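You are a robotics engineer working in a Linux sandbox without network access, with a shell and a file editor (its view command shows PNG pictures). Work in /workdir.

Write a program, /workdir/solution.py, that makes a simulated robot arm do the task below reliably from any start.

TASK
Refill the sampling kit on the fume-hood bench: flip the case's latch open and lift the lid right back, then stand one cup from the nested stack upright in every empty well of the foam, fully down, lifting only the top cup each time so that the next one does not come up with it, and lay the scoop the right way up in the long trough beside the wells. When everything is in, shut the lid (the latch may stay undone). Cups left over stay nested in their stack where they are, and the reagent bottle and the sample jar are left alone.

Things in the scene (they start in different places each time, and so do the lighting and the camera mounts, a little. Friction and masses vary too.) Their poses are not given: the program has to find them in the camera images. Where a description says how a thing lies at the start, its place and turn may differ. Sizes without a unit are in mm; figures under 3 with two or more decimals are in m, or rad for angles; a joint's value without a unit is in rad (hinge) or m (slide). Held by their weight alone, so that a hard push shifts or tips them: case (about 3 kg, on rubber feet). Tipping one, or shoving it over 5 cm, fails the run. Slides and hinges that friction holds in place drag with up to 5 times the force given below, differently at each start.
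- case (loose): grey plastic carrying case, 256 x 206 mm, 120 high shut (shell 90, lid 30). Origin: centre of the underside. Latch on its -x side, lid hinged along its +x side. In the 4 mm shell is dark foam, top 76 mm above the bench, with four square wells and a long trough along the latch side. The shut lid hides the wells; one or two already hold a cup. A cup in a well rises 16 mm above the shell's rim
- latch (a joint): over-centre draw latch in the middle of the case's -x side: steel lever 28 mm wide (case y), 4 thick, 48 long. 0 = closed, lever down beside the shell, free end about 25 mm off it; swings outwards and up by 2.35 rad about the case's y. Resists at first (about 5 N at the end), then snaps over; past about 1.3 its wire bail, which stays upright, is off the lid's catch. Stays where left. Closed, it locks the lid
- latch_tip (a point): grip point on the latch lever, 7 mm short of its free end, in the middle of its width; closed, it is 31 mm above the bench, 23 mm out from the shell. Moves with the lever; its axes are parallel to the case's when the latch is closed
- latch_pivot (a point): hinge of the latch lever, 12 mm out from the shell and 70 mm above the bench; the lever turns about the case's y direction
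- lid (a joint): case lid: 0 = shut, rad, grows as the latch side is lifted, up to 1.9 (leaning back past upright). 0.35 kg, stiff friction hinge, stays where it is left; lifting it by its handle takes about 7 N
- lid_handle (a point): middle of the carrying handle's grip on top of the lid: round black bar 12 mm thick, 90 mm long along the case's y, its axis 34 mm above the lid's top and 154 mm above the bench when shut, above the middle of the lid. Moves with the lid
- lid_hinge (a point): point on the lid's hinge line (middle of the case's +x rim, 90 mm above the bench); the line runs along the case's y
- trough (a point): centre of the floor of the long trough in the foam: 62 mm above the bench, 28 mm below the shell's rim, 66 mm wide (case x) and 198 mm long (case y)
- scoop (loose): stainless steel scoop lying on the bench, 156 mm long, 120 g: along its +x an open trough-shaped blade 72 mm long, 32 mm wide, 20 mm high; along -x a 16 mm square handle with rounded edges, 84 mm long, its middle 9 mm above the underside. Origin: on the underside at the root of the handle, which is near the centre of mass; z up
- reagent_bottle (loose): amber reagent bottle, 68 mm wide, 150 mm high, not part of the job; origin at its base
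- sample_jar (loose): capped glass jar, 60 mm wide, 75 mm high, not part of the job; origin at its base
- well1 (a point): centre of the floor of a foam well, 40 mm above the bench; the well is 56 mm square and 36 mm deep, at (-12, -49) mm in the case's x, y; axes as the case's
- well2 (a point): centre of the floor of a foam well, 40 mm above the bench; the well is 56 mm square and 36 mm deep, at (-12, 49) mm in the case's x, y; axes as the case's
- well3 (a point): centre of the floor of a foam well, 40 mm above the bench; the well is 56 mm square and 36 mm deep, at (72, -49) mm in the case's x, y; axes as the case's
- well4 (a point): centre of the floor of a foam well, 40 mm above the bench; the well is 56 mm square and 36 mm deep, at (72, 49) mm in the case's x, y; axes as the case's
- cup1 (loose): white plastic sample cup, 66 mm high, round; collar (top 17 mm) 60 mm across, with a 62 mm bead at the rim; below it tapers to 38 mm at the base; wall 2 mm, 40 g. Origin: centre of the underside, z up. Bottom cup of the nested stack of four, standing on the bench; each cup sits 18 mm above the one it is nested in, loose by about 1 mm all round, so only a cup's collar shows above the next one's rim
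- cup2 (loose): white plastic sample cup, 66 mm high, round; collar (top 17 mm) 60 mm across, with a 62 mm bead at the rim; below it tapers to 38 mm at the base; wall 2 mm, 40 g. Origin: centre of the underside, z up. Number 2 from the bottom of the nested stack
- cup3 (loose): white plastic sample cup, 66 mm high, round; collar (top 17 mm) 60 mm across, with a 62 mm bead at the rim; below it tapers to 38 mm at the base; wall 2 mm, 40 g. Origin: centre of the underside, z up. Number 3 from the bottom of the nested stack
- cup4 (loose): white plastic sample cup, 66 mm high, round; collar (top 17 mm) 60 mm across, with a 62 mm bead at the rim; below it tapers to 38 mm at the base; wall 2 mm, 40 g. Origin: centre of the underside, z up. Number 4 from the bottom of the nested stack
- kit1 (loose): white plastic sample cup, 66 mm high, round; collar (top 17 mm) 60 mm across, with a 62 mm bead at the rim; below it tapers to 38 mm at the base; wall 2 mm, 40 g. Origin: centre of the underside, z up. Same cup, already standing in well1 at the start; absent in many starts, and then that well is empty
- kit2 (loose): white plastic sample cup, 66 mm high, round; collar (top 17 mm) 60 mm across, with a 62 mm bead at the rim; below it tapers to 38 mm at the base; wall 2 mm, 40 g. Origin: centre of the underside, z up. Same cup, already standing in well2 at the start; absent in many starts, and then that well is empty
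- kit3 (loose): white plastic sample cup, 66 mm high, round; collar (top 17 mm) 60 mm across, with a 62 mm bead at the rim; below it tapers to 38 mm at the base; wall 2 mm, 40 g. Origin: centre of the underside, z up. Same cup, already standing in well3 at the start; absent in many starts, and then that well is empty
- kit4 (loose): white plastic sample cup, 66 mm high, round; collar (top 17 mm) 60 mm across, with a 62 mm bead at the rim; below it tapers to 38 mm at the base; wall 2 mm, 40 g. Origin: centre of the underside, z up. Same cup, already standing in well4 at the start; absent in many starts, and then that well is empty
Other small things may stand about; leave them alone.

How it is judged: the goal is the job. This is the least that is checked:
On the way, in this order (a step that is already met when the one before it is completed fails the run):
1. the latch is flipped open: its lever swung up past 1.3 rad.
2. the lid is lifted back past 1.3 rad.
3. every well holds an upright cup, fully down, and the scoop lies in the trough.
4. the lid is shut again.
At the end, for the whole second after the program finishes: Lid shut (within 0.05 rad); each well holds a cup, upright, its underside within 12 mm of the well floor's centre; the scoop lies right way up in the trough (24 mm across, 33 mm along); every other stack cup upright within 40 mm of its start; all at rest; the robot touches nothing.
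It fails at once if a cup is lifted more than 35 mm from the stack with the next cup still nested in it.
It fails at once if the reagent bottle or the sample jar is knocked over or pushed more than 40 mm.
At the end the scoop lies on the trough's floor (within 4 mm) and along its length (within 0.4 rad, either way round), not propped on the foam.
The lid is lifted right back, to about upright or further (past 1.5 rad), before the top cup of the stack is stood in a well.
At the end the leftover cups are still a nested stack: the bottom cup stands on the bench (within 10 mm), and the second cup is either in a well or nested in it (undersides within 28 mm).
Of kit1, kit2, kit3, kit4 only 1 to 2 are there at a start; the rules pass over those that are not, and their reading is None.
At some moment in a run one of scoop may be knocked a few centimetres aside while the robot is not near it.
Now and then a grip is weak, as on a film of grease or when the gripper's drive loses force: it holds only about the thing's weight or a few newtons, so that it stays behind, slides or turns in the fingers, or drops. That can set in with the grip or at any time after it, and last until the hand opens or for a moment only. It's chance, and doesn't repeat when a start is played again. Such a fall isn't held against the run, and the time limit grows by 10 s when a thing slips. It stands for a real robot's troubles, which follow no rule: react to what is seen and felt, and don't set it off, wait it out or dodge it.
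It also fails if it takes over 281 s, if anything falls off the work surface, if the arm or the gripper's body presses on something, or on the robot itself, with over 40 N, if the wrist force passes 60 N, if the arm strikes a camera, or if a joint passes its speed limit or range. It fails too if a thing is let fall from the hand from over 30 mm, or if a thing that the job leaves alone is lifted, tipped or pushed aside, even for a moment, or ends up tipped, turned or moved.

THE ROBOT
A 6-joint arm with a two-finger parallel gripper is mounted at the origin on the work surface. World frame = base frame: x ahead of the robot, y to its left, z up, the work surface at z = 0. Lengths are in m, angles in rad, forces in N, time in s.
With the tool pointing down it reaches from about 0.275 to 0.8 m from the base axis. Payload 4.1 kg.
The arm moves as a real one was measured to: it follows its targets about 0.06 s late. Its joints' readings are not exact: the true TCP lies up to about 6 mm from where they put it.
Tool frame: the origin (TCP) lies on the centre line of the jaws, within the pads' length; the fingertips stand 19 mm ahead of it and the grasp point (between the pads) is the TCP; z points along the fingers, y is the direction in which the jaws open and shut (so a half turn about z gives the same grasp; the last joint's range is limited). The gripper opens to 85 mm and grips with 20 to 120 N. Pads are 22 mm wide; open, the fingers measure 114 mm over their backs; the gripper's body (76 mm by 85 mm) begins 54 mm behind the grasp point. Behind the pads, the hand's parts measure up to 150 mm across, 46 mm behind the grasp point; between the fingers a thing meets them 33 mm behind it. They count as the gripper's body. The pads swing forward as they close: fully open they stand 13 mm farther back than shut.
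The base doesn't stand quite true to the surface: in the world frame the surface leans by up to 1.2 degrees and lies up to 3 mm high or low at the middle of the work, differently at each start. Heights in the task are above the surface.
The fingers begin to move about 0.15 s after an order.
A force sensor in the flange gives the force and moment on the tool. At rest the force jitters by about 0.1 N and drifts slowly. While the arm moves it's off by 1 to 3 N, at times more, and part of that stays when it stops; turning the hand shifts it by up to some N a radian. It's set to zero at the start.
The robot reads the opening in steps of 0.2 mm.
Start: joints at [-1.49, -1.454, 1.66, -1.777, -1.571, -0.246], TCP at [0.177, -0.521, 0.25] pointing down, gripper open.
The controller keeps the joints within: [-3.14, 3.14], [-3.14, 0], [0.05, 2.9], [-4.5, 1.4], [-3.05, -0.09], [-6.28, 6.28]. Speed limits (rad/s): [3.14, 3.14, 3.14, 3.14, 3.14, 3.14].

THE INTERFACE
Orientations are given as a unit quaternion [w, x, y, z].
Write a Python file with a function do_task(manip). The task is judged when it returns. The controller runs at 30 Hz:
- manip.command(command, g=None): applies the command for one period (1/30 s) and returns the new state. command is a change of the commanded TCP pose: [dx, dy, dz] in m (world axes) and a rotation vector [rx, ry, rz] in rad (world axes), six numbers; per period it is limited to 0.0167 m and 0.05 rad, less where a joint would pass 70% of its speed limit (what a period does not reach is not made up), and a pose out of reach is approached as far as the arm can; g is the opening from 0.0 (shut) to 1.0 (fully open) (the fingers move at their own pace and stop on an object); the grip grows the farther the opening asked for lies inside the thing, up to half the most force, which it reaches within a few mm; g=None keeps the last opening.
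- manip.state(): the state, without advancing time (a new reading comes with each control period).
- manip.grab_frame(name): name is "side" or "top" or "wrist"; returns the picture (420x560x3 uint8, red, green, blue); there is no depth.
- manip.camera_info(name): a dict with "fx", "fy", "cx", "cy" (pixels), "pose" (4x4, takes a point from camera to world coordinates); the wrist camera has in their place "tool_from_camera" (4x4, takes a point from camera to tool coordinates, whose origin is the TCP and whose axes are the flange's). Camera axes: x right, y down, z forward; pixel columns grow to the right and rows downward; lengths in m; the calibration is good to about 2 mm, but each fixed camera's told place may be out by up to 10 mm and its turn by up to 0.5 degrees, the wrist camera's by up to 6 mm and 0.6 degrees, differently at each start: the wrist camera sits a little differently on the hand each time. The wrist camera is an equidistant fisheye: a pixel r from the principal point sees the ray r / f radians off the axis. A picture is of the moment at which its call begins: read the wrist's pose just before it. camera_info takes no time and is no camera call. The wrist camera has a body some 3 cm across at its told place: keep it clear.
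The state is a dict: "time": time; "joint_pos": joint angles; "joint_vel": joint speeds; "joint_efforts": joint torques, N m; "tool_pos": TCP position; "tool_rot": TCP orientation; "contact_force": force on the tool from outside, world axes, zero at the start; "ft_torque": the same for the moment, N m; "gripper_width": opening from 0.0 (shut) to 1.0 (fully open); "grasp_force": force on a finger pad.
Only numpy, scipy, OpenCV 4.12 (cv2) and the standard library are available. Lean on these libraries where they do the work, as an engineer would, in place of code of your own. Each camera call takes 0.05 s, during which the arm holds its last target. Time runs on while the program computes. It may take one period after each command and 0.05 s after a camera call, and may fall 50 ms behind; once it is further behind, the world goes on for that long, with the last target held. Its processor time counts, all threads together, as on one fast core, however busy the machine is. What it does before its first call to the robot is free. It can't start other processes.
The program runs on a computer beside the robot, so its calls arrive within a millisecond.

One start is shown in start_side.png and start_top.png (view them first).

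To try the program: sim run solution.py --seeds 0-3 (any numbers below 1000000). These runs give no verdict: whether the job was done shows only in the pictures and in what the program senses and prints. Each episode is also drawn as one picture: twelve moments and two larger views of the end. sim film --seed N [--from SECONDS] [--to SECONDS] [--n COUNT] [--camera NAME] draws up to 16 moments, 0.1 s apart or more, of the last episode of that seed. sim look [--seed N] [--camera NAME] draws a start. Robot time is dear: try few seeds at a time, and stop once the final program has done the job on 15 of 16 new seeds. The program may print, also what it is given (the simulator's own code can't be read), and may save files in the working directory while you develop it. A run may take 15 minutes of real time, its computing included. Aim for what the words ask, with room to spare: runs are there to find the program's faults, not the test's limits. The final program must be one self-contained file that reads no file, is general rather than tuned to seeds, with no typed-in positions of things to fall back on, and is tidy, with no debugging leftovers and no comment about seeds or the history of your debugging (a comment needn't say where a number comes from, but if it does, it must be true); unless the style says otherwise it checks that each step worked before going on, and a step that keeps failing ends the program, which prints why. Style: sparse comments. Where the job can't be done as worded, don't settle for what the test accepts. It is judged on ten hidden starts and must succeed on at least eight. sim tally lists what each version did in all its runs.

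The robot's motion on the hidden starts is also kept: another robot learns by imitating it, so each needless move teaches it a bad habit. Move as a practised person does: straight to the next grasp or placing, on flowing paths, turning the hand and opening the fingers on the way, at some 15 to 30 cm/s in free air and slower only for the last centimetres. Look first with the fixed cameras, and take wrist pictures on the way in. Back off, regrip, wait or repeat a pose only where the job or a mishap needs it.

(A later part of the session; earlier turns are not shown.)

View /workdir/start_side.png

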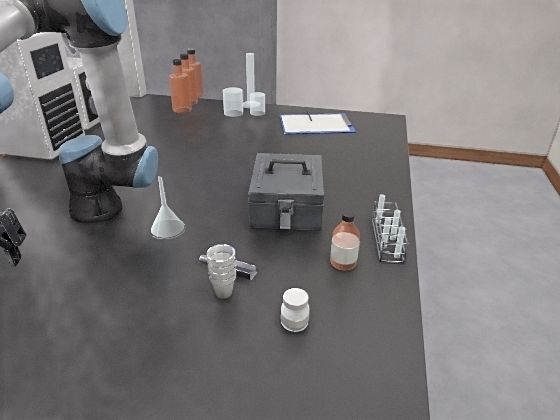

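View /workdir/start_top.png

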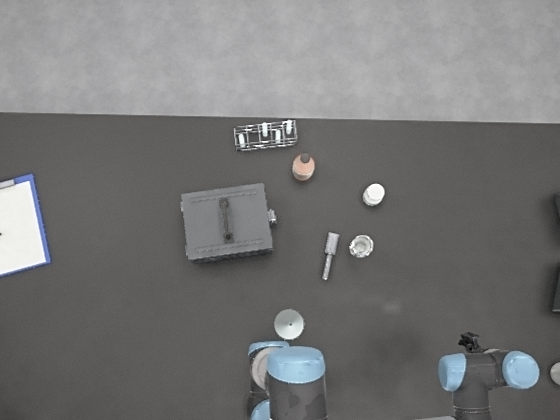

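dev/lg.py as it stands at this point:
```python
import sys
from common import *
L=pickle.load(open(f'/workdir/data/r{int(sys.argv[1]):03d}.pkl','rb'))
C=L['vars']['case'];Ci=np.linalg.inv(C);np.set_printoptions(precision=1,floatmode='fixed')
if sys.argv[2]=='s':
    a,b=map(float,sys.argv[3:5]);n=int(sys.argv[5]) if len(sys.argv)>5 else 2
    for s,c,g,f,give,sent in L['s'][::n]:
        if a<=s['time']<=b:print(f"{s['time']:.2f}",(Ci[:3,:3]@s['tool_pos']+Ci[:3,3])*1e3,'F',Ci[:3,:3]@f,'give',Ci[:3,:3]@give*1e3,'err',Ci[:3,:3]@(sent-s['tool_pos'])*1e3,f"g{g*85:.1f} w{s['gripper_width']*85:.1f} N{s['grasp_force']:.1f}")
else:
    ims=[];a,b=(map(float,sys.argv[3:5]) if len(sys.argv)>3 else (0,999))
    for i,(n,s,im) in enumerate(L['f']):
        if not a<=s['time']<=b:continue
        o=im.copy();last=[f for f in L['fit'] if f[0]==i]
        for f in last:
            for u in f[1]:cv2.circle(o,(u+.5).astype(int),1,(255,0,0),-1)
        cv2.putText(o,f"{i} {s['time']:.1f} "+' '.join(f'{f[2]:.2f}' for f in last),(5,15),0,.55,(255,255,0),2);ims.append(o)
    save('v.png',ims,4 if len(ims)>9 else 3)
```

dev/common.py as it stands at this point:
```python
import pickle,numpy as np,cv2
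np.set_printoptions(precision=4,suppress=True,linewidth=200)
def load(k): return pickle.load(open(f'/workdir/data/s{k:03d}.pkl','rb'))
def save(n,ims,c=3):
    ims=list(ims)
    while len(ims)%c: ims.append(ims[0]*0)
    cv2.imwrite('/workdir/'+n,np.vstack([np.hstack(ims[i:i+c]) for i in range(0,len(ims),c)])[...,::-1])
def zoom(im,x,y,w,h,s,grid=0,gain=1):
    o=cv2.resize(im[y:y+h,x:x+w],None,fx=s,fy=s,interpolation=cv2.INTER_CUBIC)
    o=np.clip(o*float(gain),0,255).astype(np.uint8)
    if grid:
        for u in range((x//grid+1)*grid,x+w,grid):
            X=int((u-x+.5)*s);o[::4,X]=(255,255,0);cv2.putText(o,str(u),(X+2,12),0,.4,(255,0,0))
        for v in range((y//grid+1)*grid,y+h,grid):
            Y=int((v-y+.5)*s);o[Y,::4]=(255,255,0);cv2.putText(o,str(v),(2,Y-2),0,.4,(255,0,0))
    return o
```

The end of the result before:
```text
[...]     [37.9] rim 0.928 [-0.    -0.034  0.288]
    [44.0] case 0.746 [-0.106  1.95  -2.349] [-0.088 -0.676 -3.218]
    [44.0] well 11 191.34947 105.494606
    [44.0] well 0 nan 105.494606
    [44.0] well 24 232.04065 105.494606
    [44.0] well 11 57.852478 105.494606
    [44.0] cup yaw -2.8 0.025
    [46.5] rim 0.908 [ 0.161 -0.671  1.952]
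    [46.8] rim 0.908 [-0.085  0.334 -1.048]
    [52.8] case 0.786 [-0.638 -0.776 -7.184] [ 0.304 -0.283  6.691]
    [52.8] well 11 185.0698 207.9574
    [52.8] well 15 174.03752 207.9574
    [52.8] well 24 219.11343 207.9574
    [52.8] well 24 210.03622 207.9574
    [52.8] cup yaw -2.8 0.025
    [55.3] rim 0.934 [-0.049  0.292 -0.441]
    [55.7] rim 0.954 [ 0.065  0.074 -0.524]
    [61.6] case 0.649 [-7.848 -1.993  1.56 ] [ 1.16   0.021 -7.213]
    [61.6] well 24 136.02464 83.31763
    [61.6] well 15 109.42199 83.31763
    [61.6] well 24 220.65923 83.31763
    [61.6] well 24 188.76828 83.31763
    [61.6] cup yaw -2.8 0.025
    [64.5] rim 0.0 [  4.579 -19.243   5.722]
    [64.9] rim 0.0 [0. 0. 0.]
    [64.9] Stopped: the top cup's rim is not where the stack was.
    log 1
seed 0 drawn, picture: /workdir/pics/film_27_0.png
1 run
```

```bash
cd /workdir/dev; python3 lg.py 1 f 11 36; python3 lg.py 1 s 9.6 16 3; python3 lg.py 1 s 19.3 25.6 3
```

View /workdir/v.png

View /workdir/pics/film_27_0.png

```text
9.65 [ 10.2  -3.3 169.6] F [-0.1 -0.1  0.3] give [-0.0 -0.0  0.0] err [0.0 0.0 0.0] g9.8 w32.0 N0.0
9.75 [ 10.2  -3.3 169.6] F [-0.2  0.1  0.2] give [-0.0 -0.0  0.0] err [0.0 0.0 0.0] g9.8 w21.3 N0.0
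9.85 [ 10.8  -3.2 169.8] F [19.8 -3.1 -1.7] give [ 0.2 -0.0 -0.1] err [-0.6 -0.1 -0.1] g9.8 w10.5 N34.4
9.95 [ 10.8  -3.2 169.8] F [4.4 0.5 1.6] give [ 0.2 -0.0 -0.1] err [-0.5 -0.1 -0.2] g9.8 w10.5 N35.2
10.05 [ 10.9  -3.2 170.0] F [ 3.9 -0.5 -1.7] give [ 0.2 -0.0 -0.1] err [-0.2 -0.2  0.2] g9.8 w10.5 N34.6
10.15 [ 12.2  -3.1 172.2] F [  1.4  -7.9 -13.6] give [ 0.3 -0.1 -0.1] err [ 0.9 -0.3  1.9] g9.8 w10.5 N34.3
10.25 [ 16.3  -3.1 179.2] F [ -4.4  -2.2 -11.3] give [ 0.3 -0.2 -0.1] err [ 1.7 -0.3  2.7] g9.8 w10.5 N34.6
10.35 [ 22.2  -3.2 188.0] F [-8.7 -1.0 -9.9] give [ 0.3 -0.2 -0.1] err [ 2.1 -0.2  2.6] g9.8 w10.5 N34.7
10.45 [ 28.8  -3.3 196.6] F [-11.6   1.1  -5.6] give [ 0.3 -0.2 -0.1] err [ 2.3 -0.1  2.3] g9.8 w10.5 N34.8
10.55 [ 36.2  -3.3 204.7] F [-11.3   0.2  -6.6] give [ 0.3 -0.2 -0.1] err [ 2.4 -0.0  2.1] g9.8 w10.5 N34.5
10.65 [ 44.2  -3.3 212.1] F [-13.0   0.4  -4.4] give [ 0.3 -0.2 -0.1] err [2.5 0.1 1.8] g9.8 w10.5 N34.4
10.75 [ 52.6  -3.3 218.9] F [-12.7   0.5  -2.5] give [ 0.3 -0.2 -0.0] err [2.6 0.1 1.6] g9.8 w10.5 N34.4
10.85 [ 61.6  -3.4 225.3] F [-15.2   1.1  -0.9] give [ 0.3 -0.2  0.0] err [2.7 0.3 1.3] g9.8 w10.5 N34.3
10.95 [ 70.9  -3.4 231.1] F [-14.7   1.1   0.9] give [ 0.3 -0.2  0.2] err [2.8 0.3 0.9] g9.8 w10.5 N34.5
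11.05 [ 80.7  -3.4 236.3] F [-15.3   2.2   4.7] give [ 0.3 -0.2  0.4] err [2.8 0.4 0.4] g9.8 w10.5 N34.7
11.15 [ 90.8  -3.5 240.8] F [-16.6   3.3   7.1] give [ 0.3 -0.2  0.7] err [ 2.8  0.5 -0.1] g9.8 w10.5 N34.3
11.25 [101.2  -3.5 244.5] F [-14.0   3.4   7.3] give [ 0.3 -0.2  0.9] err [ 2.8  0.6 -0.4] g9.8 w10.5 N34.2
11.35 [111.9  -3.5 247.4] F [-14.6   1.7   8.9] give [ 0.3 -0.2  1.3] err [ 2.8  0.7 -0.8] g9.8 w10.5 N34.1
11.45 [122.6  -3.5 249.4] F [-13.9   0.7   8.9] give [ 0.3 -0.2  1.6] err [ 2.7  0.8 -1.1] g9.8 w10.5 N34.2
11.55 [132.3  -3.5 250.7] F [-11.5   0.2  11.3] give [ 0.3 -0.2  1.9] err [ 2.2  0.8 -1.3] g9.8 w10.5 N33.9
11.65 [137.8  -3.4 251.2] F [-10.2  -1.0  11.2] give [ 0.3 -0.2  2.3] err [ 1.3  0.8 -1.3] g9.8 w10.5 N33.8
11.75 [138.9  -3.4 251.3] F [-10.7  -2.0   9.4] give [ 0.3 -0.2  2.6] err [ 0.9  0.8 -1.1] g32.0 w10.5 N33.6
11.85 [138.9  -3.4 251.4] F [-10.1  -2.8   6.7] give [ 0.3 -0.2  2.8] err [ 0.9  0.8 -0.9] g32.0 w11.8 N3.4
12.00 [139.8  -2.6 250.7] F [ 0.1 -0.3  0.3] give [ 0.3 -0.2  2.6] err [ 0.0  0.0 -0.1] g32.0 w31.6 N0.0
12.10 [140.6  -2.0 252.0] F [-0.4 -0.7 -0.5] give [ 0.3 -0.1  2.2] err [0.3 0.1 0.6] g32.0 w32.0 N0.0
12.20 [144.0   0.4 259.5] F [-0.3 -0.1 -1.8] give [ 0.2 -0.1  1.9] err [0.8 0.4 1.9] g32.0 w32.0 N0.0
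12.30 [147.1   4.5 274.7] F [ 1.3  0.8 -1.3] give [ 0.2 -0.1  1.6] err [0.2 0.4 3.1] g32.0 w32.0 N0.0
12.40 [143.7   8.8 294.9] F [ 1.7  0.5 -1.5] give [ 0.2 -0.1  1.4] err [-1.3  0.3  3.6] g32.0 w32.0 N0.0
12.50 [135.1  12.7 317.5] F [1.6 1.1 0.5] give [ 0.1 -0.1  1.2] err [-1.6  0.5  3.5] g32.0 w32.0 N0.0
12.60 [125.6  16.6 340.1] F [1.9 0.5 0.3] give [ 0.1 -0.1  1.0] err [-1.4  0.6  3.2] g32.0 w32.0 N0.0
12.70 [115.0  19.7 359.5] F [-0.5  1.3  0.5] give [ 0.1 -0.1  0.9] err [-1.7  0.5  2.2] g32.0 w32.0 N0.0
12.80 [102.0  21.0 372.1] F [0.2 0.9 1.1] give [ 0.1 -0.0  0.7] err [-2.1  0.2  1.2] g32.0 w32.0 N0.0
12.90 [ 87.3  21.2 380.1] F [0.1 0.6 0.2] give [ 0.1 -0.0  0.6] err [-2.2  0.1  1.0] g32.0 w32.0 N0.0
13.00 [ 72.3  21.1 387.3] F [ 0.1 -0.6  1.4] give [ 0.1 -0.0  0.6] err [-2.1  0.1  1.0] g32.0 w32.0 N0.0
13.10 [ 56.8  20.9 392.6] F [ 1.2 -0.4  0.7] give [ 0.1 -0.0  0.5] err [-2.2  0.1  0.4] g32.0 w32.0 N0.0
13.20 [ 40.1  20.8 393.6] F [0.3 0.7 1.6] give [ 0.0 -0.0  0.4] err [-2.4  0.2 -0.3] g32.0 w32.0 N0.0
13.30 [ 22.7  20.8 391.4] F [1.2 1.1 0.2] give [ 0.0 -0.0  0.3] err [-2.5  0.1 -0.5] g32.0 w32.0 N0.0
13.40 [  5.4  20.7 388.6] F [ 0.7 -0.1 -0.2] give [ 0.0 -0.0  0.3] err [-2.3  0.1 -0.5] g32.0 w32.0 N0.0
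13.50 [ -8.1  20.9 382.8] F [-0.6  0.9  2.0] give [ 0.0 -0.0  0.3] err [-1.4  0.2 -1.5] g32.0 w32.0 N0.0
13.60 [-13.7  21.7 370.1] F [-0.6  0.6  1.2] give [ 0.0 -0.0  0.2] err [-0.1  0.4 -2.7] g32.0 w32.0 N0.0
13.70 [-13.6  23.0 352.3] F [ 0.4 -0.1  0.8] give [ 0.0 -0.0  0.2] err [ 0.3  0.3 -2.8] g32.0 w32.0 N0.0
13.80 [-12.4  24.4 334.9] F [-0.1  0.6  1.1] give [ 0.0 -0.0  0.2] err [ 0.3  0.2 -2.3] g32.0 w32.0 N0.0
13.90 [ -8.8  25.5 323.9] F [-0.3  0.9 -0.6] give [ 0.0 -0.0  0.1] err [ 0.9 -0.1 -0.7] g32.0 w32.0 N0.0
14.00 [ -1.8  25.7 322.4] F [-0.2  0.9  0.3] give [ 0.0 -0.0  0.1] err [ 1.3 -0.1  0.4] g32.0 w32.0 N0.0
14.10 [  7.0  25.7 325.1] F [0.8 0.1 0.7] give [ 0.0 -0.0  0.1] err [1.3 0.0 0.5] g32.0 w32.0 N0.0
14.20 [ 15.4  25.6 328.6] F [-7.3  1.7  5.9] give [ 0.0 -0.0  0.1] err [1.7 0.2 0.3] g32.0 w32.0 N3.0
14.30 [ 24.8  25.6 332.7] F [-7.9  1.1  4.9] give [ 0.0 -0.0  0.1] err [1.9 0.3 0.2] g32.0 w32.0 N2.8
14.40 [ 35.6  25.6 337.1] F [-6.5  0.3  4.6] give [ 0.0 -0.0  0.1] err [2.1 0.3 0.2] g32.0 w32.0 N2.5
14.50 [ 47.6  25.6 341.3] F [-5.8 -0.9  4.9] give [ 0.0 -0.0  0.1] err [2.2 0.4 0.2] g32.0 w32.0 N2.3
14.60 [ 59.9  25.7 344.9] F [-5.7 -1.3  4.2] give [ 0.0 -0.0  0.0] err [2.2 0.4 0.1] g32.0 w32.0 N2.2
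14.70 [ 72.3  25.7 347.9] F [-4.8 -1.3  3.8] give [ 0.0 -0.0  0.0] err [2.2 0.4 0.0] g32.0 w32.0 N2.0
14.80 [ 84.9  25.8 350.3] F [-4.0 -1.6  4.1] give [ 0.0 -0.0  0.0] err [ 2.2  0.4 -0.0] g32.0 w32.0 N1.9
14.90 [ 97.6  25.9 352.1] F [-4.7 -1.3  2.2] give [ 0.0 -0.0  0.0] err [ 2.2  0.4 -0.1] g32.0 w32.0 N1.8
15.00 [110.3  26.0 353.2] F [-4.0 -1.2  3.3] give [ 0.0 -0.0  0.0] err [ 2.2  0.4 -0.2] g32.0 w32.0 N1.7
15.10 [123.1  26.0 353.6] F [-3.4 -1.4  3.1] give [ 0.0 -0.0  0.0] err [ 2.2  0.4 -0.3] g32.0 w32.0 N1.6
15.20 [135.9  26.1 353.5] F [-2.9 -0.9  2.6] give [ 0.0 -0.0  0.0] err [ 2.2  0.4 -0.4] g32.0 w32.0 N1.5
15.30 [148.7  26.2 352.7] F [-3.3 -1.8  2.2] give [ 0.0 -0.0  0.0] err [ 2.1  0.4 -0.4] g32.0 w32.0 N1.4
15.40 [161.2  26.3 351.3] F [-3.3 -2.0  1.9] give [ 0.0 -0.0  0.0] err [ 2.1  0.4 -0.4] g32.0 w32.0 N1.4
15.50 [171.0  26.4 349.7] F [-2.2 -1.7  1.7] give [ 0.0 -0.0  0.0] err [ 1.4  0.3 -0.3] g32.0 w32.0 N1.3
15.65 [174.9  26.4 348.8] F [-2.6 -2.0  2.3] give [ 0.0 -0.0  0.0] err [ 0.4  0.2 -0.2] g78.0 w32.0 N1.2
15.75 [170.1  25.9 346.1] F [ 2.1 -0.1  1.3] give [ 0.0 -0.0  0.0] err [-1.3 -0.2 -0.6] g78.0 w38.0 N0.0
15.85 [153.6  23.6 338.7] F [1.8 0.2 1.2] give [ 0.0 -0.0  0.0] err [-3.1 -0.5 -1.4] g78.0 w52.6 N0.0
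15.95 [129.6  20.2 327.8] F [ 1.5 -0.9 -0.5] give [ 0.0 -0.0  0.0] err [-3.7 -0.5 -1.6] g78.0 w67.0 N0.0
19.30 [-630.5  -13.6  164.5] F [-0.0  0.9 -0.5] give [ 0.0 -0.0  0.0] err [-0.1 -0.3 -1.5] g78.0 w78.0 N0.0
19.40 [-630.6  -14.3  155.5] F [-0.2  0.2 -0.7] give [ 0.0 -0.0  0.0] err [-0.1 -0.0 -1.1] g78.0 w78.0 N0.0
19.50 [-630.7  -14.4  148.4] F [0.0 0.6 0.2] give [ 0.0 -0.0  0.0] err [-0.0  0.0 -0.9] g78.0 w78.0 N0.0
19.60 [-630.8  -14.3  142.7] F [ 0.1 -0.2  0.3] give [ 0.0 -0.0  0.0] err [-0.0 -0.0 -0.7] g78.0 w78.0 N0.0
19.70 [-630.8  -14.3  138.7] F [ 0.5  0.5 -0.0] give [ 0.0 -0.0  0.0] err [-0.0 -0.0 -0.4] g78.0 w78.0 N0.0
19.80 [-630.8  -14.3  137.0] F [0.2 0.1 0.3] give [ 0.0 -0.0  0.0] err [-0.0 -0.0 -0.0] g78.0 w78.0 N0.0
19.90 [-630.8  -14.4  136.8] F [-0.1  0.1  0.5] give [ 0.0 -0.0  0.0] err [-0.0  0.0  0.0] g59.0 w78.0 N0.0
20.00 [-630.8  -14.4  136.9] F [ 0.0 -0.0  0.6] give [ 0.0 -0.0  0.0] err [ 0.0  0.0 -0.0] g59.0 w72.4 N0.0
20.10 [-630.9  -14.4  136.9] F [0.1 0.0 0.5] give [ 0.0 -0.0  0.0] err [ 0.1  0.1 -0.1] g59.0 w59.9 N31.8
20.20 [-630.9  -14.5  137.2] F [0.2 0.7 4.6] give [ 0.0 -0.0  0.0] err [ 0.1  0.1 -0.4] g59.0 w59.7 N35.5
20.35 [-630.9  -14.5  137.3] F [0.2 0.5 4.3] give [ 0.0 -0.0  0.0] err [ 0.1  0.1 -0.3] g59.0 w59.7 N35.5
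20.45 [-630.7  -14.3  138.6] F [ 0.2  0.0 -0.5] give [ 0.0 -0.0  0.0] err [-0.0 -0.1  0.4] g59.0 w59.5 N35.5
20.55 [-630.8  -14.3  143.4] F [-0.1  0.5 -0.6] give [ 0.0 -0.0  0.0] err [-0.0 -0.1  1.1] g59.0 w59.5 N35.5
20.65 [-630.8  -14.3  150.7] F [ 0.3 -0.3 -0.8] give [ 0.0 -0.0  0.0] err [-0.0 -0.0  1.2] g59.0 w59.5 N35.5
20.75 [-630.7  -14.3  159.1] F [-0.0  0.1 -1.2] give [ 0.0 -0.0  0.0] err [-0.0 -0.0  1.4] g59.0 w59.5 N35.5
20.85 [-630.7  -14.3  170.4] F [-0.2  0.5 -1.1] give [ 0.0 -0.0  0.0] err [-0.0 -0.1  2.0] g59.0 w59.5 N35.5
20.95 [-630.6  -14.3  185.1] F [-0.4  0.6 -1.7] give [ 0.0 -0.0  0.0] err [-0.0 -0.0  2.4] g59.0 w59.5 N35.5
21.05 [-630.4  -14.2  203.7] F [ 0.3  0.4 -1.0] give [ 0.0 -0.0  0.0] err [-0.0 -0.0  3.1] g59.0 w59.5 N35.5
21.15 [-629.7  -14.2  226.3] F [ 0.4 -0.8 -0.7] give [ 0.0 -0.0  0.0] err [0.2 0.0 3.5] g59.0 w59.5 N35.5
21.25 [-623.5  -13.7  245.9] F [-2.0 -1.4  1.7] give [ 0.0 -0.0  0.0] err [1.7 0.3 2.1] g59.0 w59.5 N35.5
21.35 [-605.3  -12.2  254.2] F [-1.1  0.5  1.0] give [ 0.0 -0.0  0.0] err [3.7 0.4 0.3] g59.0 w59.5 N35.5
21.45 [-578.7   -9.9  254.8] F [0.7 0.3 0.9] give [ 0.0 -0.0  0.0] err [ 4.1  0.4 -0.2] g59.0 w59.5 N35.5
21.55 [-551.0   -7.5  254.3] F [-0.4  0.8 -0.3] give [ 0.0 -0.0  0.0] err [ 3.9  0.4 -0.1] g59.0 w59.5 N35.5
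21.65 [-523.4   -5.2  253.9] F [ 0.5  0.3 -0.2] give [ 0.0 -0.0  0.0] err [ 3.9  0.4 -0.1] g59.0 w59.5 N35.5
21.75 [-495.8   -2.9  253.5] F [-0.2  0.2  0.2] give [ 0.0 -0.0  0.0] err [ 3.9  0.4 -0.1] g59.0 w59.5 N35.5
21.85 [-468.2   -0.5  253.1] F [ 0.6 -0.9 -0.0] give [ 0.0 -0.0  0.0] err [ 3.9  0.4 -0.0] g59.0 w59.5 N35.5
21.95 [-440.7    1.8  252.7] F [0.6 0.3 1.4] give [ 0.0 -0.0  0.0] err [ 3.9  0.4 -0.1] g59.0 w59.5 N35.5
22.05 [-413.1    4.1  252.3] F [ 0.4  0.0 -0.4] give [ 0.0 -0.0  0.0] err [ 3.9  0.4 -0.1] g59.0 w59.5 N35.5
22.15 [-385.5    6.4  251.9] F [-0.4 -0.6 -0.1] give [ 0.0 -0.0  0.0] err [ 3.9  0.4 -0.1] g59.0 w59.5 N35.5
22.25 [-358.0    8.8  251.5] F [-0.3 -0.0 -0.0] give [ 0.0 -0.0  0.0] err [ 3.9  0.4 -0.1] g59.0 w59.5 N35.5
22.35 [-330.4   11.1  251.1] F [ 1.1 -0.1  0.5] give [ 0.0 -0.0  0.0] err [ 3.9  0.4 -0.1] g59.0 w59.5 N35.5
22.45 [-302.8   13.5  250.7] F [ 0.0  0.9 -0.5] give [ 0.0 -0.0  0.0] err [ 3.9  0.4 -0.1] g59.0 w59.5 N35.5
22.55 [-275.3   15.8  250.3] F [1.2 0.5 0.4] give [ 0.0 -0.0  0.0] err [ 3.9  0.4 -0.1] g59.0 w59.5 N35.5
22.65 [-247.7   18.1  249.9] F [-0.7  1.6  0.5] give [ 0.0 -0.0  0.0] err [ 3.9  0.4 -0.0] g59.0 w59.5 N35.5
22.75 [-220.1   20.5  249.5] F [-0.3  0.2  0.1] give [ 0.0 -0.0  0.0] err [ 3.9  0.4 -0.1] g59.0 w59.5 N35.5
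22.85 [-192.6   22.8  249.1] F [ 0.8 -0.3 -0.5] give [ 0.0 -0.0  0.0] err [ 3.9  0.4 -0.1] g59.0 w59.5 N35.5
22.95 [-165.0   25.1  248.7] F [0.2 0.6 0.9] give [ 0.0 -0.0  0.0] err [ 3.9  0.4 -0.1] g59.0 w59.5 N35.5
23.05 [-137.4   27.5  248.3] F [ 0.7  1.4 -0.2] give [ 0.0 -0.0  0.0] err [ 3.9  0.4 -0.1] g59.0 w59.5 N35.5
23.15 [-109.9   29.8  247.9] F [0.6 0.8 0.0] give [ 0.0 -0.0  0.0] err [ 3.9  0.4 -0.1] g59.0 w59.5 N35.5
23.25 [-82.3  32.1 247.5] F [-0.0  0.4  0.1] give [ 0.0 -0.0  0.0] err [ 3.9  0.4 -0.1] g59.0 w59.5 N35.5
23.35 [-54.7  34.5 247.1] F [ 0.0  0.2 -0.3] give [ 0.0 -0.0  0.0] err [ 3.9  0.3 -0.1] g59.0 w59.5 N35.5
23.45 [-27.2  36.8 246.7] F [0.5 0.2 0.3] give [ 0.0 -0.0  0.0] err [ 3.9  0.4 -0.1] g59.0 w59.5 N35.5
23.55 [  0.4  39.1 246.3] F [ 1.3  0.6 -0.5] give [ 0.0 -0.0  0.0] err [ 3.9  0.4 -0.1] g59.0 w59.5 N35.5
23.65 [ 28.0  41.4 245.9] F [ 0.2 -0.2 -0.2] give [ 0.0 -0.0  0.0] err [ 3.9  0.4 -0.1] g59.0 w59.5 N35.5
23.75 [ 55.1  43.7 245.1] F [0.3 0.9 1.1] give [ 0.0 -0.0  0.0] err [ 3.8  0.4 -0.2] g59.0 w59.5 N35.5
23.85 [ 76.5  45.4 239.3] F [ 1.6 -0.9  1.3] give [ 0.0 -0.0  0.0] err [ 2.2  0.3 -1.6] g59.0 w59.5 N35.5
24.00 [ 85.5  46.0 222.5] F [ 0.0 -0.3  3.2] give [ 0.0 -0.0  0.0] err [ 0.2  0.3 -3.5] g59.0 w59.5 N35.5
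24.10 [ 85.9  46.3 199.4] F [ 0.8  0.8 -2.3] give [ 0.0 -0.0  0.0] err [-0.2 -0.0 -3.4] g59.0 w59.5 N35.5
24.20 [ 85.4  46.4 178.9] F [-0.3 -0.0 -1.7] give [ 0.0 -0.0  0.0] err [ 0.0 -0.1 -2.4] g59.0 w59.5 N35.5
24.30 [ 85.3  46.3 163.5] F [-0.2 -0.8 -1.5] give [ 0.0 -0.0  0.0] err [ 0.1 -0.1 -1.7] g59.0 w59.5 N35.5
24.40 [ 85.2  46.3 151.9] F [-0.1  0.1 -1.2] give [ 0.0 -0.0  0.0] err [ 0.1 -0.1 -1.3] g59.0 w59.5 N35.5
24.50 [ 85.2  46.2 142.1] F [-0.5  0.2 -0.9] give [ 0.0 -0.0  0.0] err [ 0.0 -0.0 -1.3] g59.0 w59.5 N35.5
24.60 [ 85.2  46.2 133.4] F [ 0.3 -0.7 -0.8] give [ 0.0 -0.0  0.0] err [ 0.1 -0.0 -1.0] g59.0 w59.5 N35.5
24.70 [ 85.2  46.2 127.0] F [ 0.1  0.4 -1.4] give [ 0.0 -0.0  0.0] err [ 0.1 -0.1 -0.6] g59.0 w59.5 N35.5
24.80 [ 85.2  46.2 122.6] F [-0.4  0.0 -1.4] give [ 0.0 -0.0  0.0] err [ 0.0 -0.0 -0.5] g59.0 w59.5 N35.5
24.90 [ 85.4  46.0 120.9] F [-3.6  6.3 20.1] give [0.0 0.0 0.0] err [-0.2  0.2 -1.3] g74.0 w59.7 N37.6
25.00 [ 85.4  46.0 121.0] F [-5.0  7.6 20.0] give [0.0 0.0 0.0] err [-0.2  0.2 -1.5] g74.0 w59.7 N37.2
25.15 [ 85.2  46.2 119.6] F [-0.1 -0.3 -1.2] give [0.0 0.0 0.0] err [-0.0 -0.0 -0.1] g74.0 w73.8 N0.0
25.25 [ 85.2  46.2 120.0] F [-0.2 -0.4 -1.1] give [0.0 0.0 0.0] err [ 0.0 -0.0  0.2] g74.0 w74.0 N0.0
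25.35 [ 85.1  46.3 123.7] F [-0.3 -0.1 -1.7] give [0.0 0.0 0.0] err [ 0.1 -0.1  1.0] g74.0 w74.0 N0.0
25.45 [ 85.1  46.3 132.4] F [ 0.4 -0.2 -1.9] give [0.0 0.0 0.0] err [ 0.1 -0.1  1.8] g74.0 w74.0 N0.0
25.55 [ 85.2  46.3 146.5] F [-0.8 -0.9 -2.9] give [0.0 0.0 0.0] err [ 0.1 -0.1  2.6] g74.0 w74.0 N0.0
```

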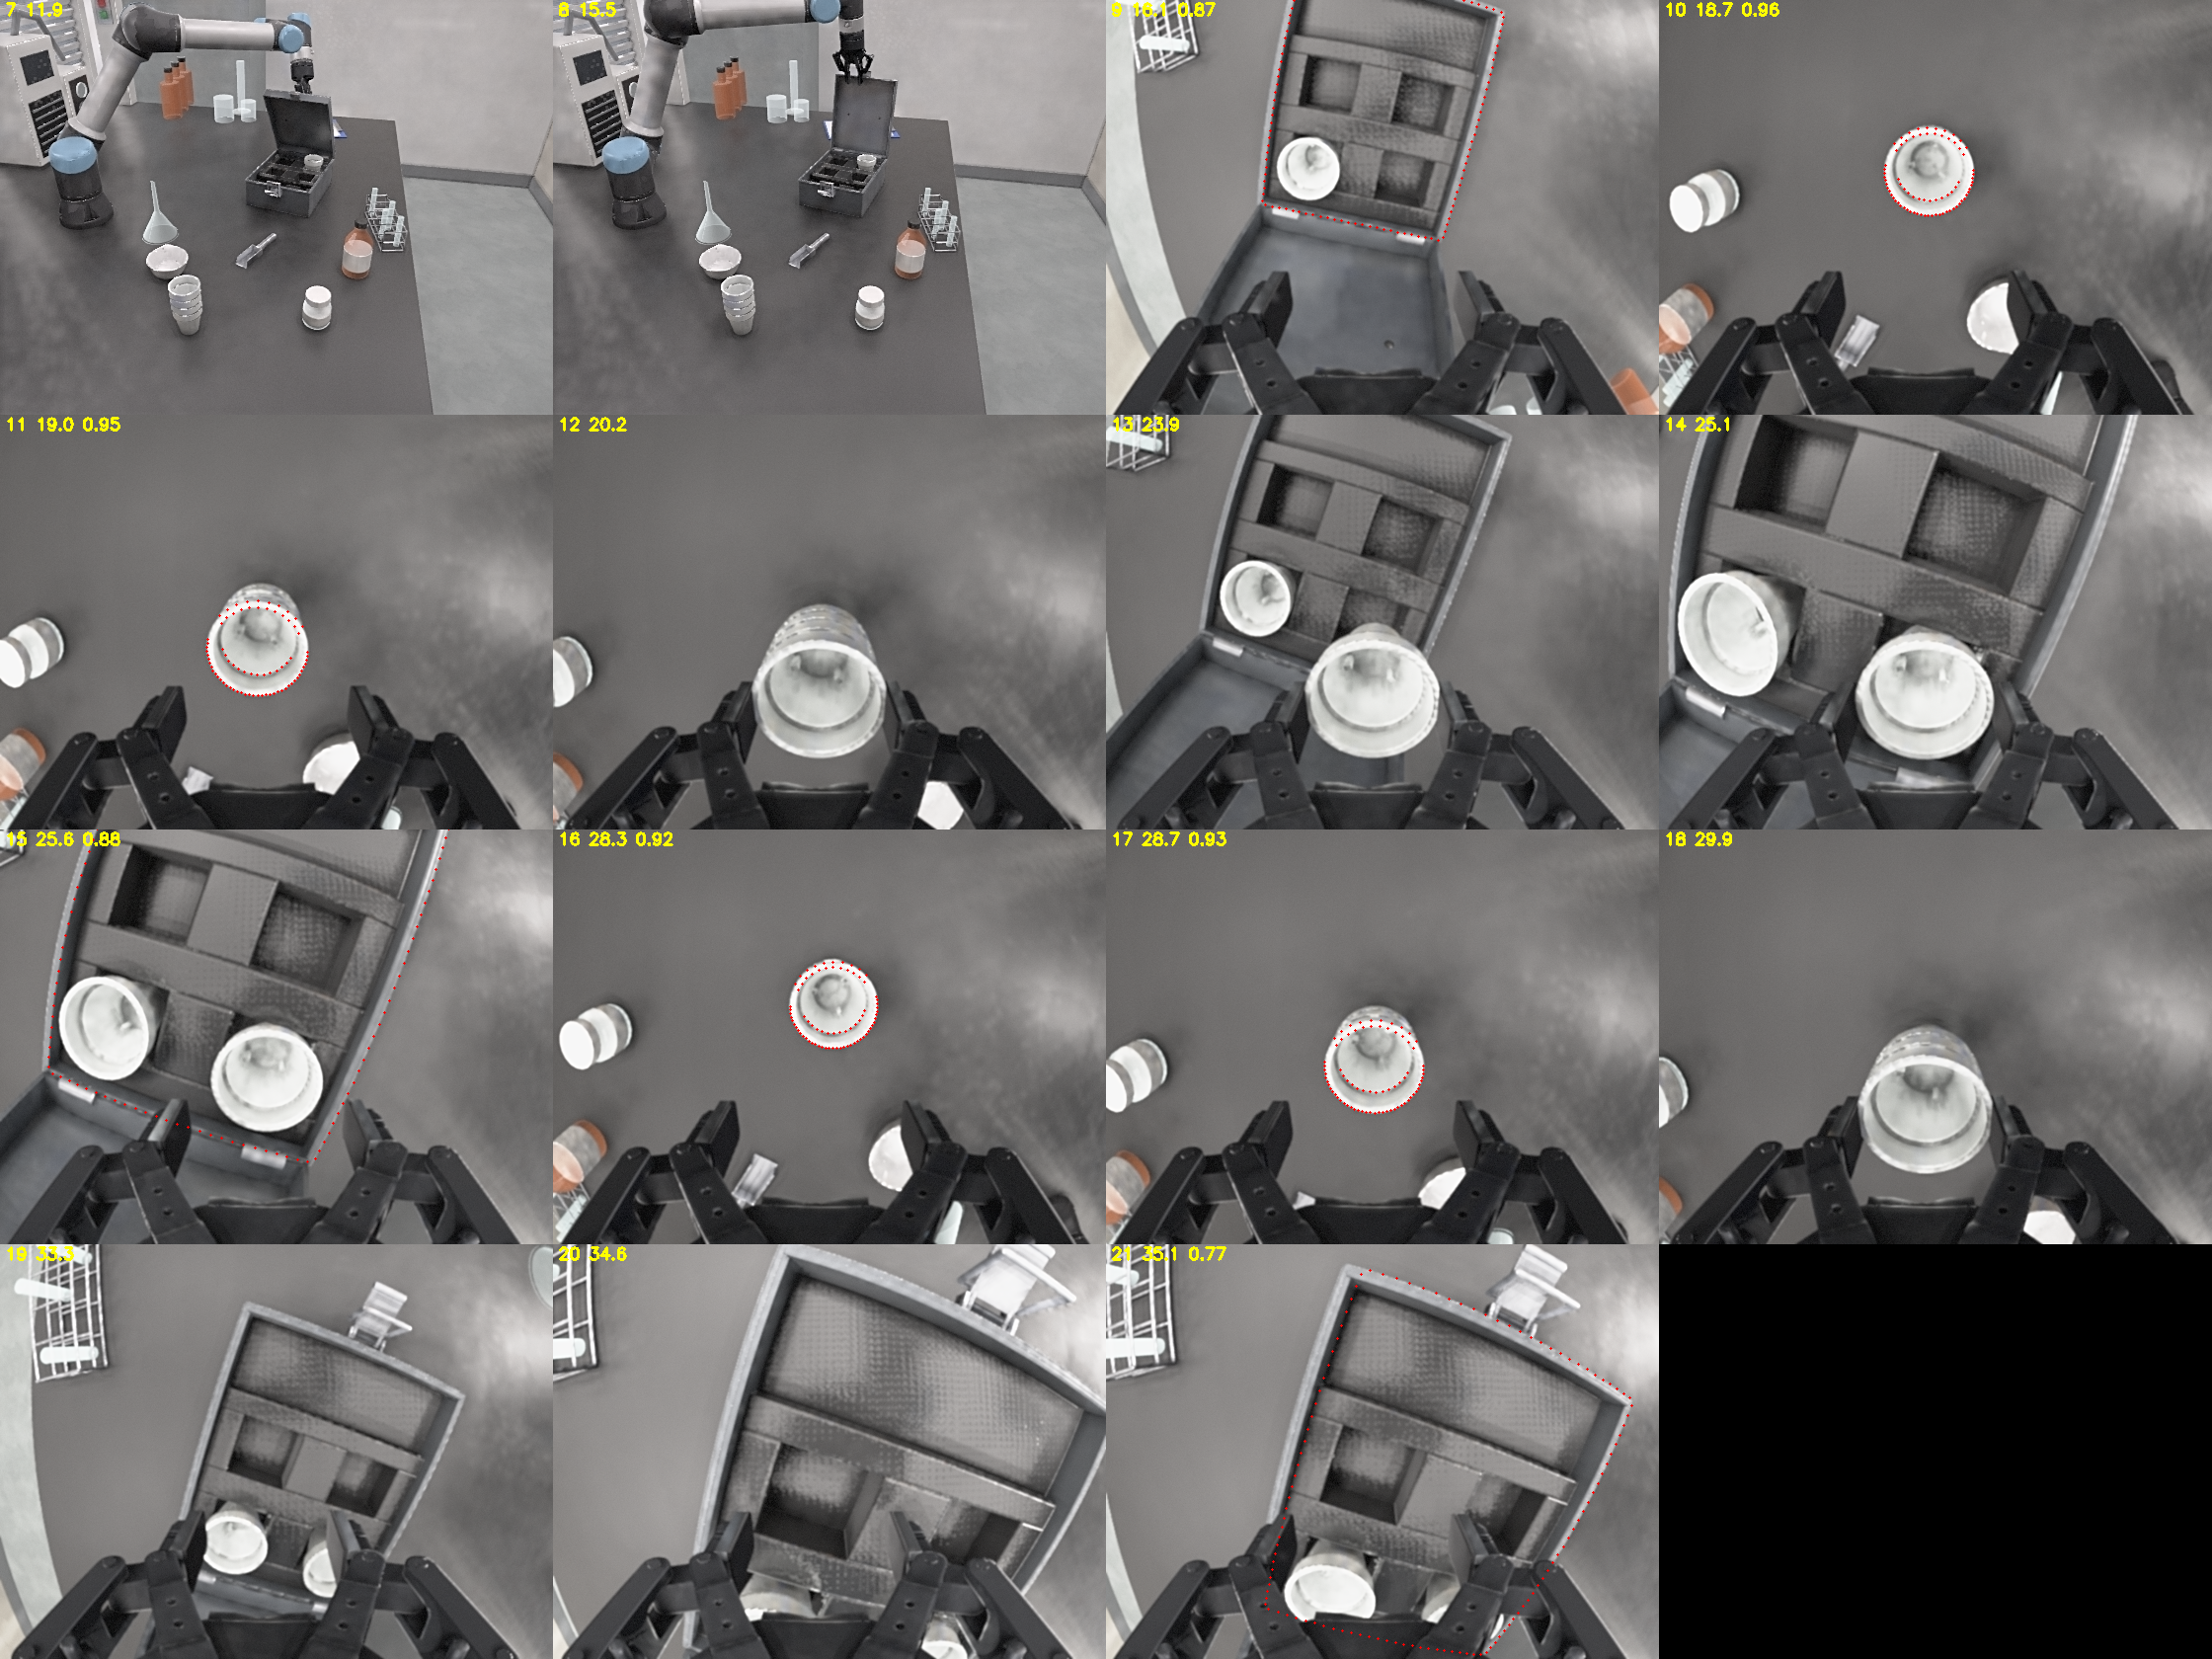

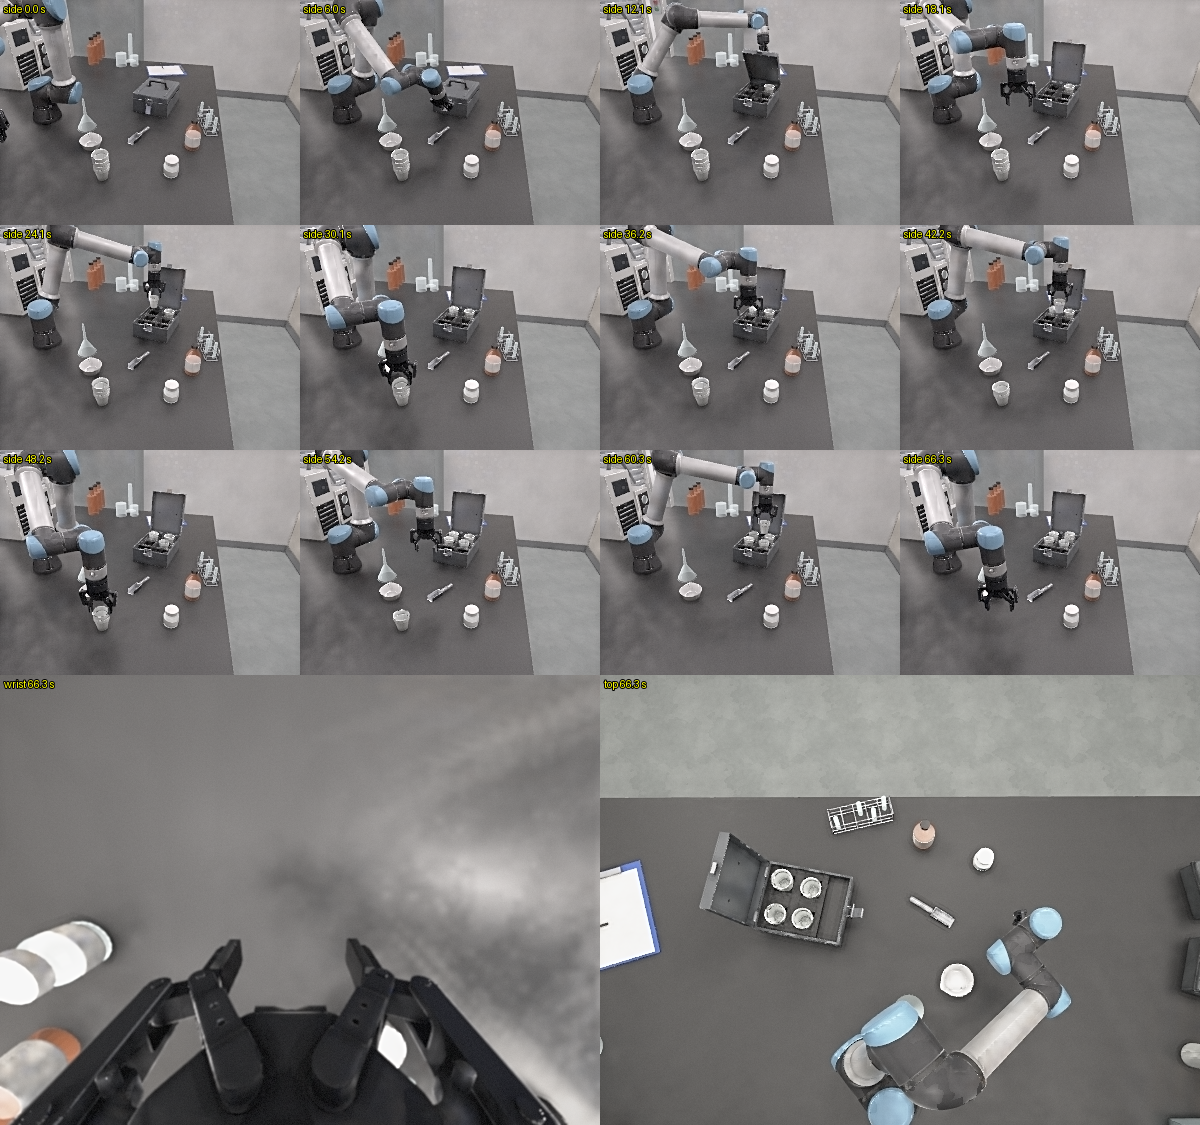

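```bash
cd /workdir/dev; python3 lg.py 1 s 29.6 31 1 | cut -c1-60,105-; python3 lg.py 1 s 43 43.6 1| cut -c1-60,105-; python3 -c "
from common import *
L=pickle.load(open('/workdir/data/r001.pkl','rb'))
save('v.png',[zoom(L['f'][9][2],130,0,300,280,3,0,1.2),zoom(L['f'][19][2],170,30,300,280,3,0,1.2)],2)"
```

View /workdir/v.png

```text
29.60 [-631.0  -14.3  118.3] F [-0.4 -0.3 -1.0] give [0.0 0.
29.63 [-631.0  -14.3  118.4] F [-0.2 -0.3 -1.0] give [0.0 0.
29.67 [-631.0  -14.3  118.4] F [-0.3 -0.3 -1.2] give [0.0 0.
29.70 [-631.0  -14.3  118.4] F [-0.2 -0.4 -1.2] give [0.0 0.
29.73 [-631.0  -14.3  118.4] F [-0.2 -0.4 -1.2] give [0.0 0.
29.77 [-631.0  -14.3  118.5] F [-0.2 -0.4 -0.9] give [0.0 0.6
29.80 [-631.1  -14.4  118.7] F [-0.3  0.5  5.6] give [0.0 0.5
29.83 [-631.2  -14.4  118.7] F [-0.2  0.8  3.6] give [0.0 0.7
29.87 [-631.1  -14.4  118.8] F [-0.0  0.7  3.1] give [0.0 0.7
29.95 [-631.1  -14.4  118.7] F [-0.0  0.6  3.2] give [0.0 0.
29.98 [-631.1  -14.3  118.6] F [ 0.2 -0.2 -1.0] give [0.0 0.6
30.02 [-631.0  -14.3  118.6] F [ 0.3 -0.6  0.0] give [0.0 0.6
30.05 [-630.9  -14.2  118.8] F [-0.0 -0.3 -0.9] give [0.0 0.
30.08 [-630.9  -14.2  119.2] F [ 0.2 -0.4 -1.8] give [0.0 0.
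30.12 [-630.9  -14.2  120.1] F [-0.2 -0.5 -1.8] give [0.0 0.
30.15 [-630.9  -14.2  121.3] F [-0.2 -0.2 -1.4] give [0.0 0.
30.18 [-630.9  -14.2  123.0] F [-0.2 -0.0 -1.5] give [0.0 0.
30.22 [-630.9  -14.2  125.0] F [-0.4 -0.5 -1.2] give [0.0 0.
30.25 [-630.9  -14.2  127.2] F [-0.4 -0.3 -1.7] give [0.0 0.
30.28 [-630.9  -14.2  129.7] F [ 0.0 -0.2 -2.0] give [0.0 0.
30.32 [-630.9  -14.2  132.2] F [ 0.2 -0.9 -1.3] give [0.0 0.
30.35 [-630.9  -14.2  134.9] F [-0.2 -0.4 -1.3] give [0.0 0.
30.38 [-630.9  -14.2  137.6] F [ 0.1 -0.7 -2.3] give [0.0 0.
30.42 [-630.9  -14.2  140.7] F [ 0.4 -0.7 -2.1] give [0.0 0.
30.45 [-630.9  -14.2  144.0] F [-0.5 -0.9 -1.7] give [0.0 0.
30.48 [-630.9  -14.2  147.8] F [-0.2 -0.2 -2.1] give [0.0 0.
30.52 [-630.9  -14.2  151.9] F [-0.0 -0.2 -1.6] give [0.0 0.
30.55 [-630.9  -14.2  156.5] F [-0.6 -0.4 -1.4] give [0.0 0.
30.58 [-630.9  -14.2  161.4] F [-0.9 -0.5 -1.7] give [0.0 0.
30.62 [-630.8  -14.2  166.7] F [-0.8 -0.9 -1.9] give [0.0 0.
30.65 [-630.8  -14.1  172.4] F [-0.8  0.2 -2.1] give [0.0 0.
30.68 [-630.7  -14.1  178.7] F [-0.5  0.1 -2.3] give [0.0 0.
30.72 [-630.7  -14.1  185.5] F [-0.5  0.2 -1.4] give [0.0 0.
30.75 [-630.6  -14.1  192.9] F [ 0.0  1.1 -2.8] give [0.0 0.
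30.78 [-630.5  -14.1  200.7] F [ 0.2  1.1 -1.9] give [0.0 0.
30.82 [-630.4  -14.1  209.0] F [ 1.0  0.1 -2.1] give [0.0 0.
30.85 [-630.2  -14.1  217.5] F [-0.6 -0.4 -1.1] give [0.0 0.
30.88 [-629.7  -14.2  225.8] F [ 0.3 -0.2 -1.2] give [0.0 0.
30.92 [-628.7  -14.3  233.6] F [-1.0  0.0 -0.7] give [0.0 0.
30.95 [-626.8  -14.4  240.4] F [-1.9 -0.4 -0.4] give [0.0 0.
30.98 [-623.6  -14.6  246.0] F [-2.1  0.2  1.5] give [0.0 0.
43.00 [ -3.2 -47.9 149.1] F [ 1.1  0.2 -2.1] give [0.0 0.0 0
43.03 [ -3.1 -47.9 145.7] F [ 0.6 -0.2 -1.5] give [0.0 0.0 0
43.07 [ -3.1 -48.0 142.5] F [ 0.8  0.0 -1.1] give [0.0 0.0 0
43.10 [ -3.1 -48.0 139.3] F [ 0.7 -0.2 -1.2] give [0.0 0.0 0
43.13 [ -3.1 -48.1 136.3] F [ 0.1 -1.3 -0.8] give [0.0 0.0 0
43.17 [ -3.1 -48.3 133.6] F [ 0.4 -2.3  0.2] give [0.0 0.0 0
43.20 [ -3.1 -48.5 131.1] F [ 1.4 -4.2  1.8] give [0.0 0.0 0
43.23 [ -3.0 -48.7 129.0] F [ 2.0 -4.8  3.8] give [0.0 0.0 0
43.27 [ -2.9 -48.9 127.3] F [ 2.4 -5.7  6.3] give [0.0 0.0 0
43.30 [ -2.8 -49.0 126.6] F [ 3.5 -7.2  6.9] give [0.0 0.0 0
43.33 [ -2.8 -49.0 126.4] F [ 3.4 -7.1  7.9] give [0.0 0.0 0
43.37 [ -2.8 -49.0 126.4] F [ 3.6 -6.7  6.4] give [0.0 0.0 0
43.40 [ -2.9 -48.9 126.4] F [ 3.5 -6.6  5.1] give [0.0 0.0 0
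43.43 [ -3.0 -48.3 125.8] F [-0.3  0.1 -0.5] give [0.0 0.0 0
43.52 [ -3.1 -48.0 125.4] F [ 0.4  0.1 -1.5] give [0.0 0.0 0
43.55 [ -3.1 -48.0 125.4] F [ 0.4  0.1 -1.4] give [0.0 0.0 0
43.58 [ -3.2 -48.0 125.5] F [ 0.4  0.1 -1.5] give [0.0 0.0 0
```

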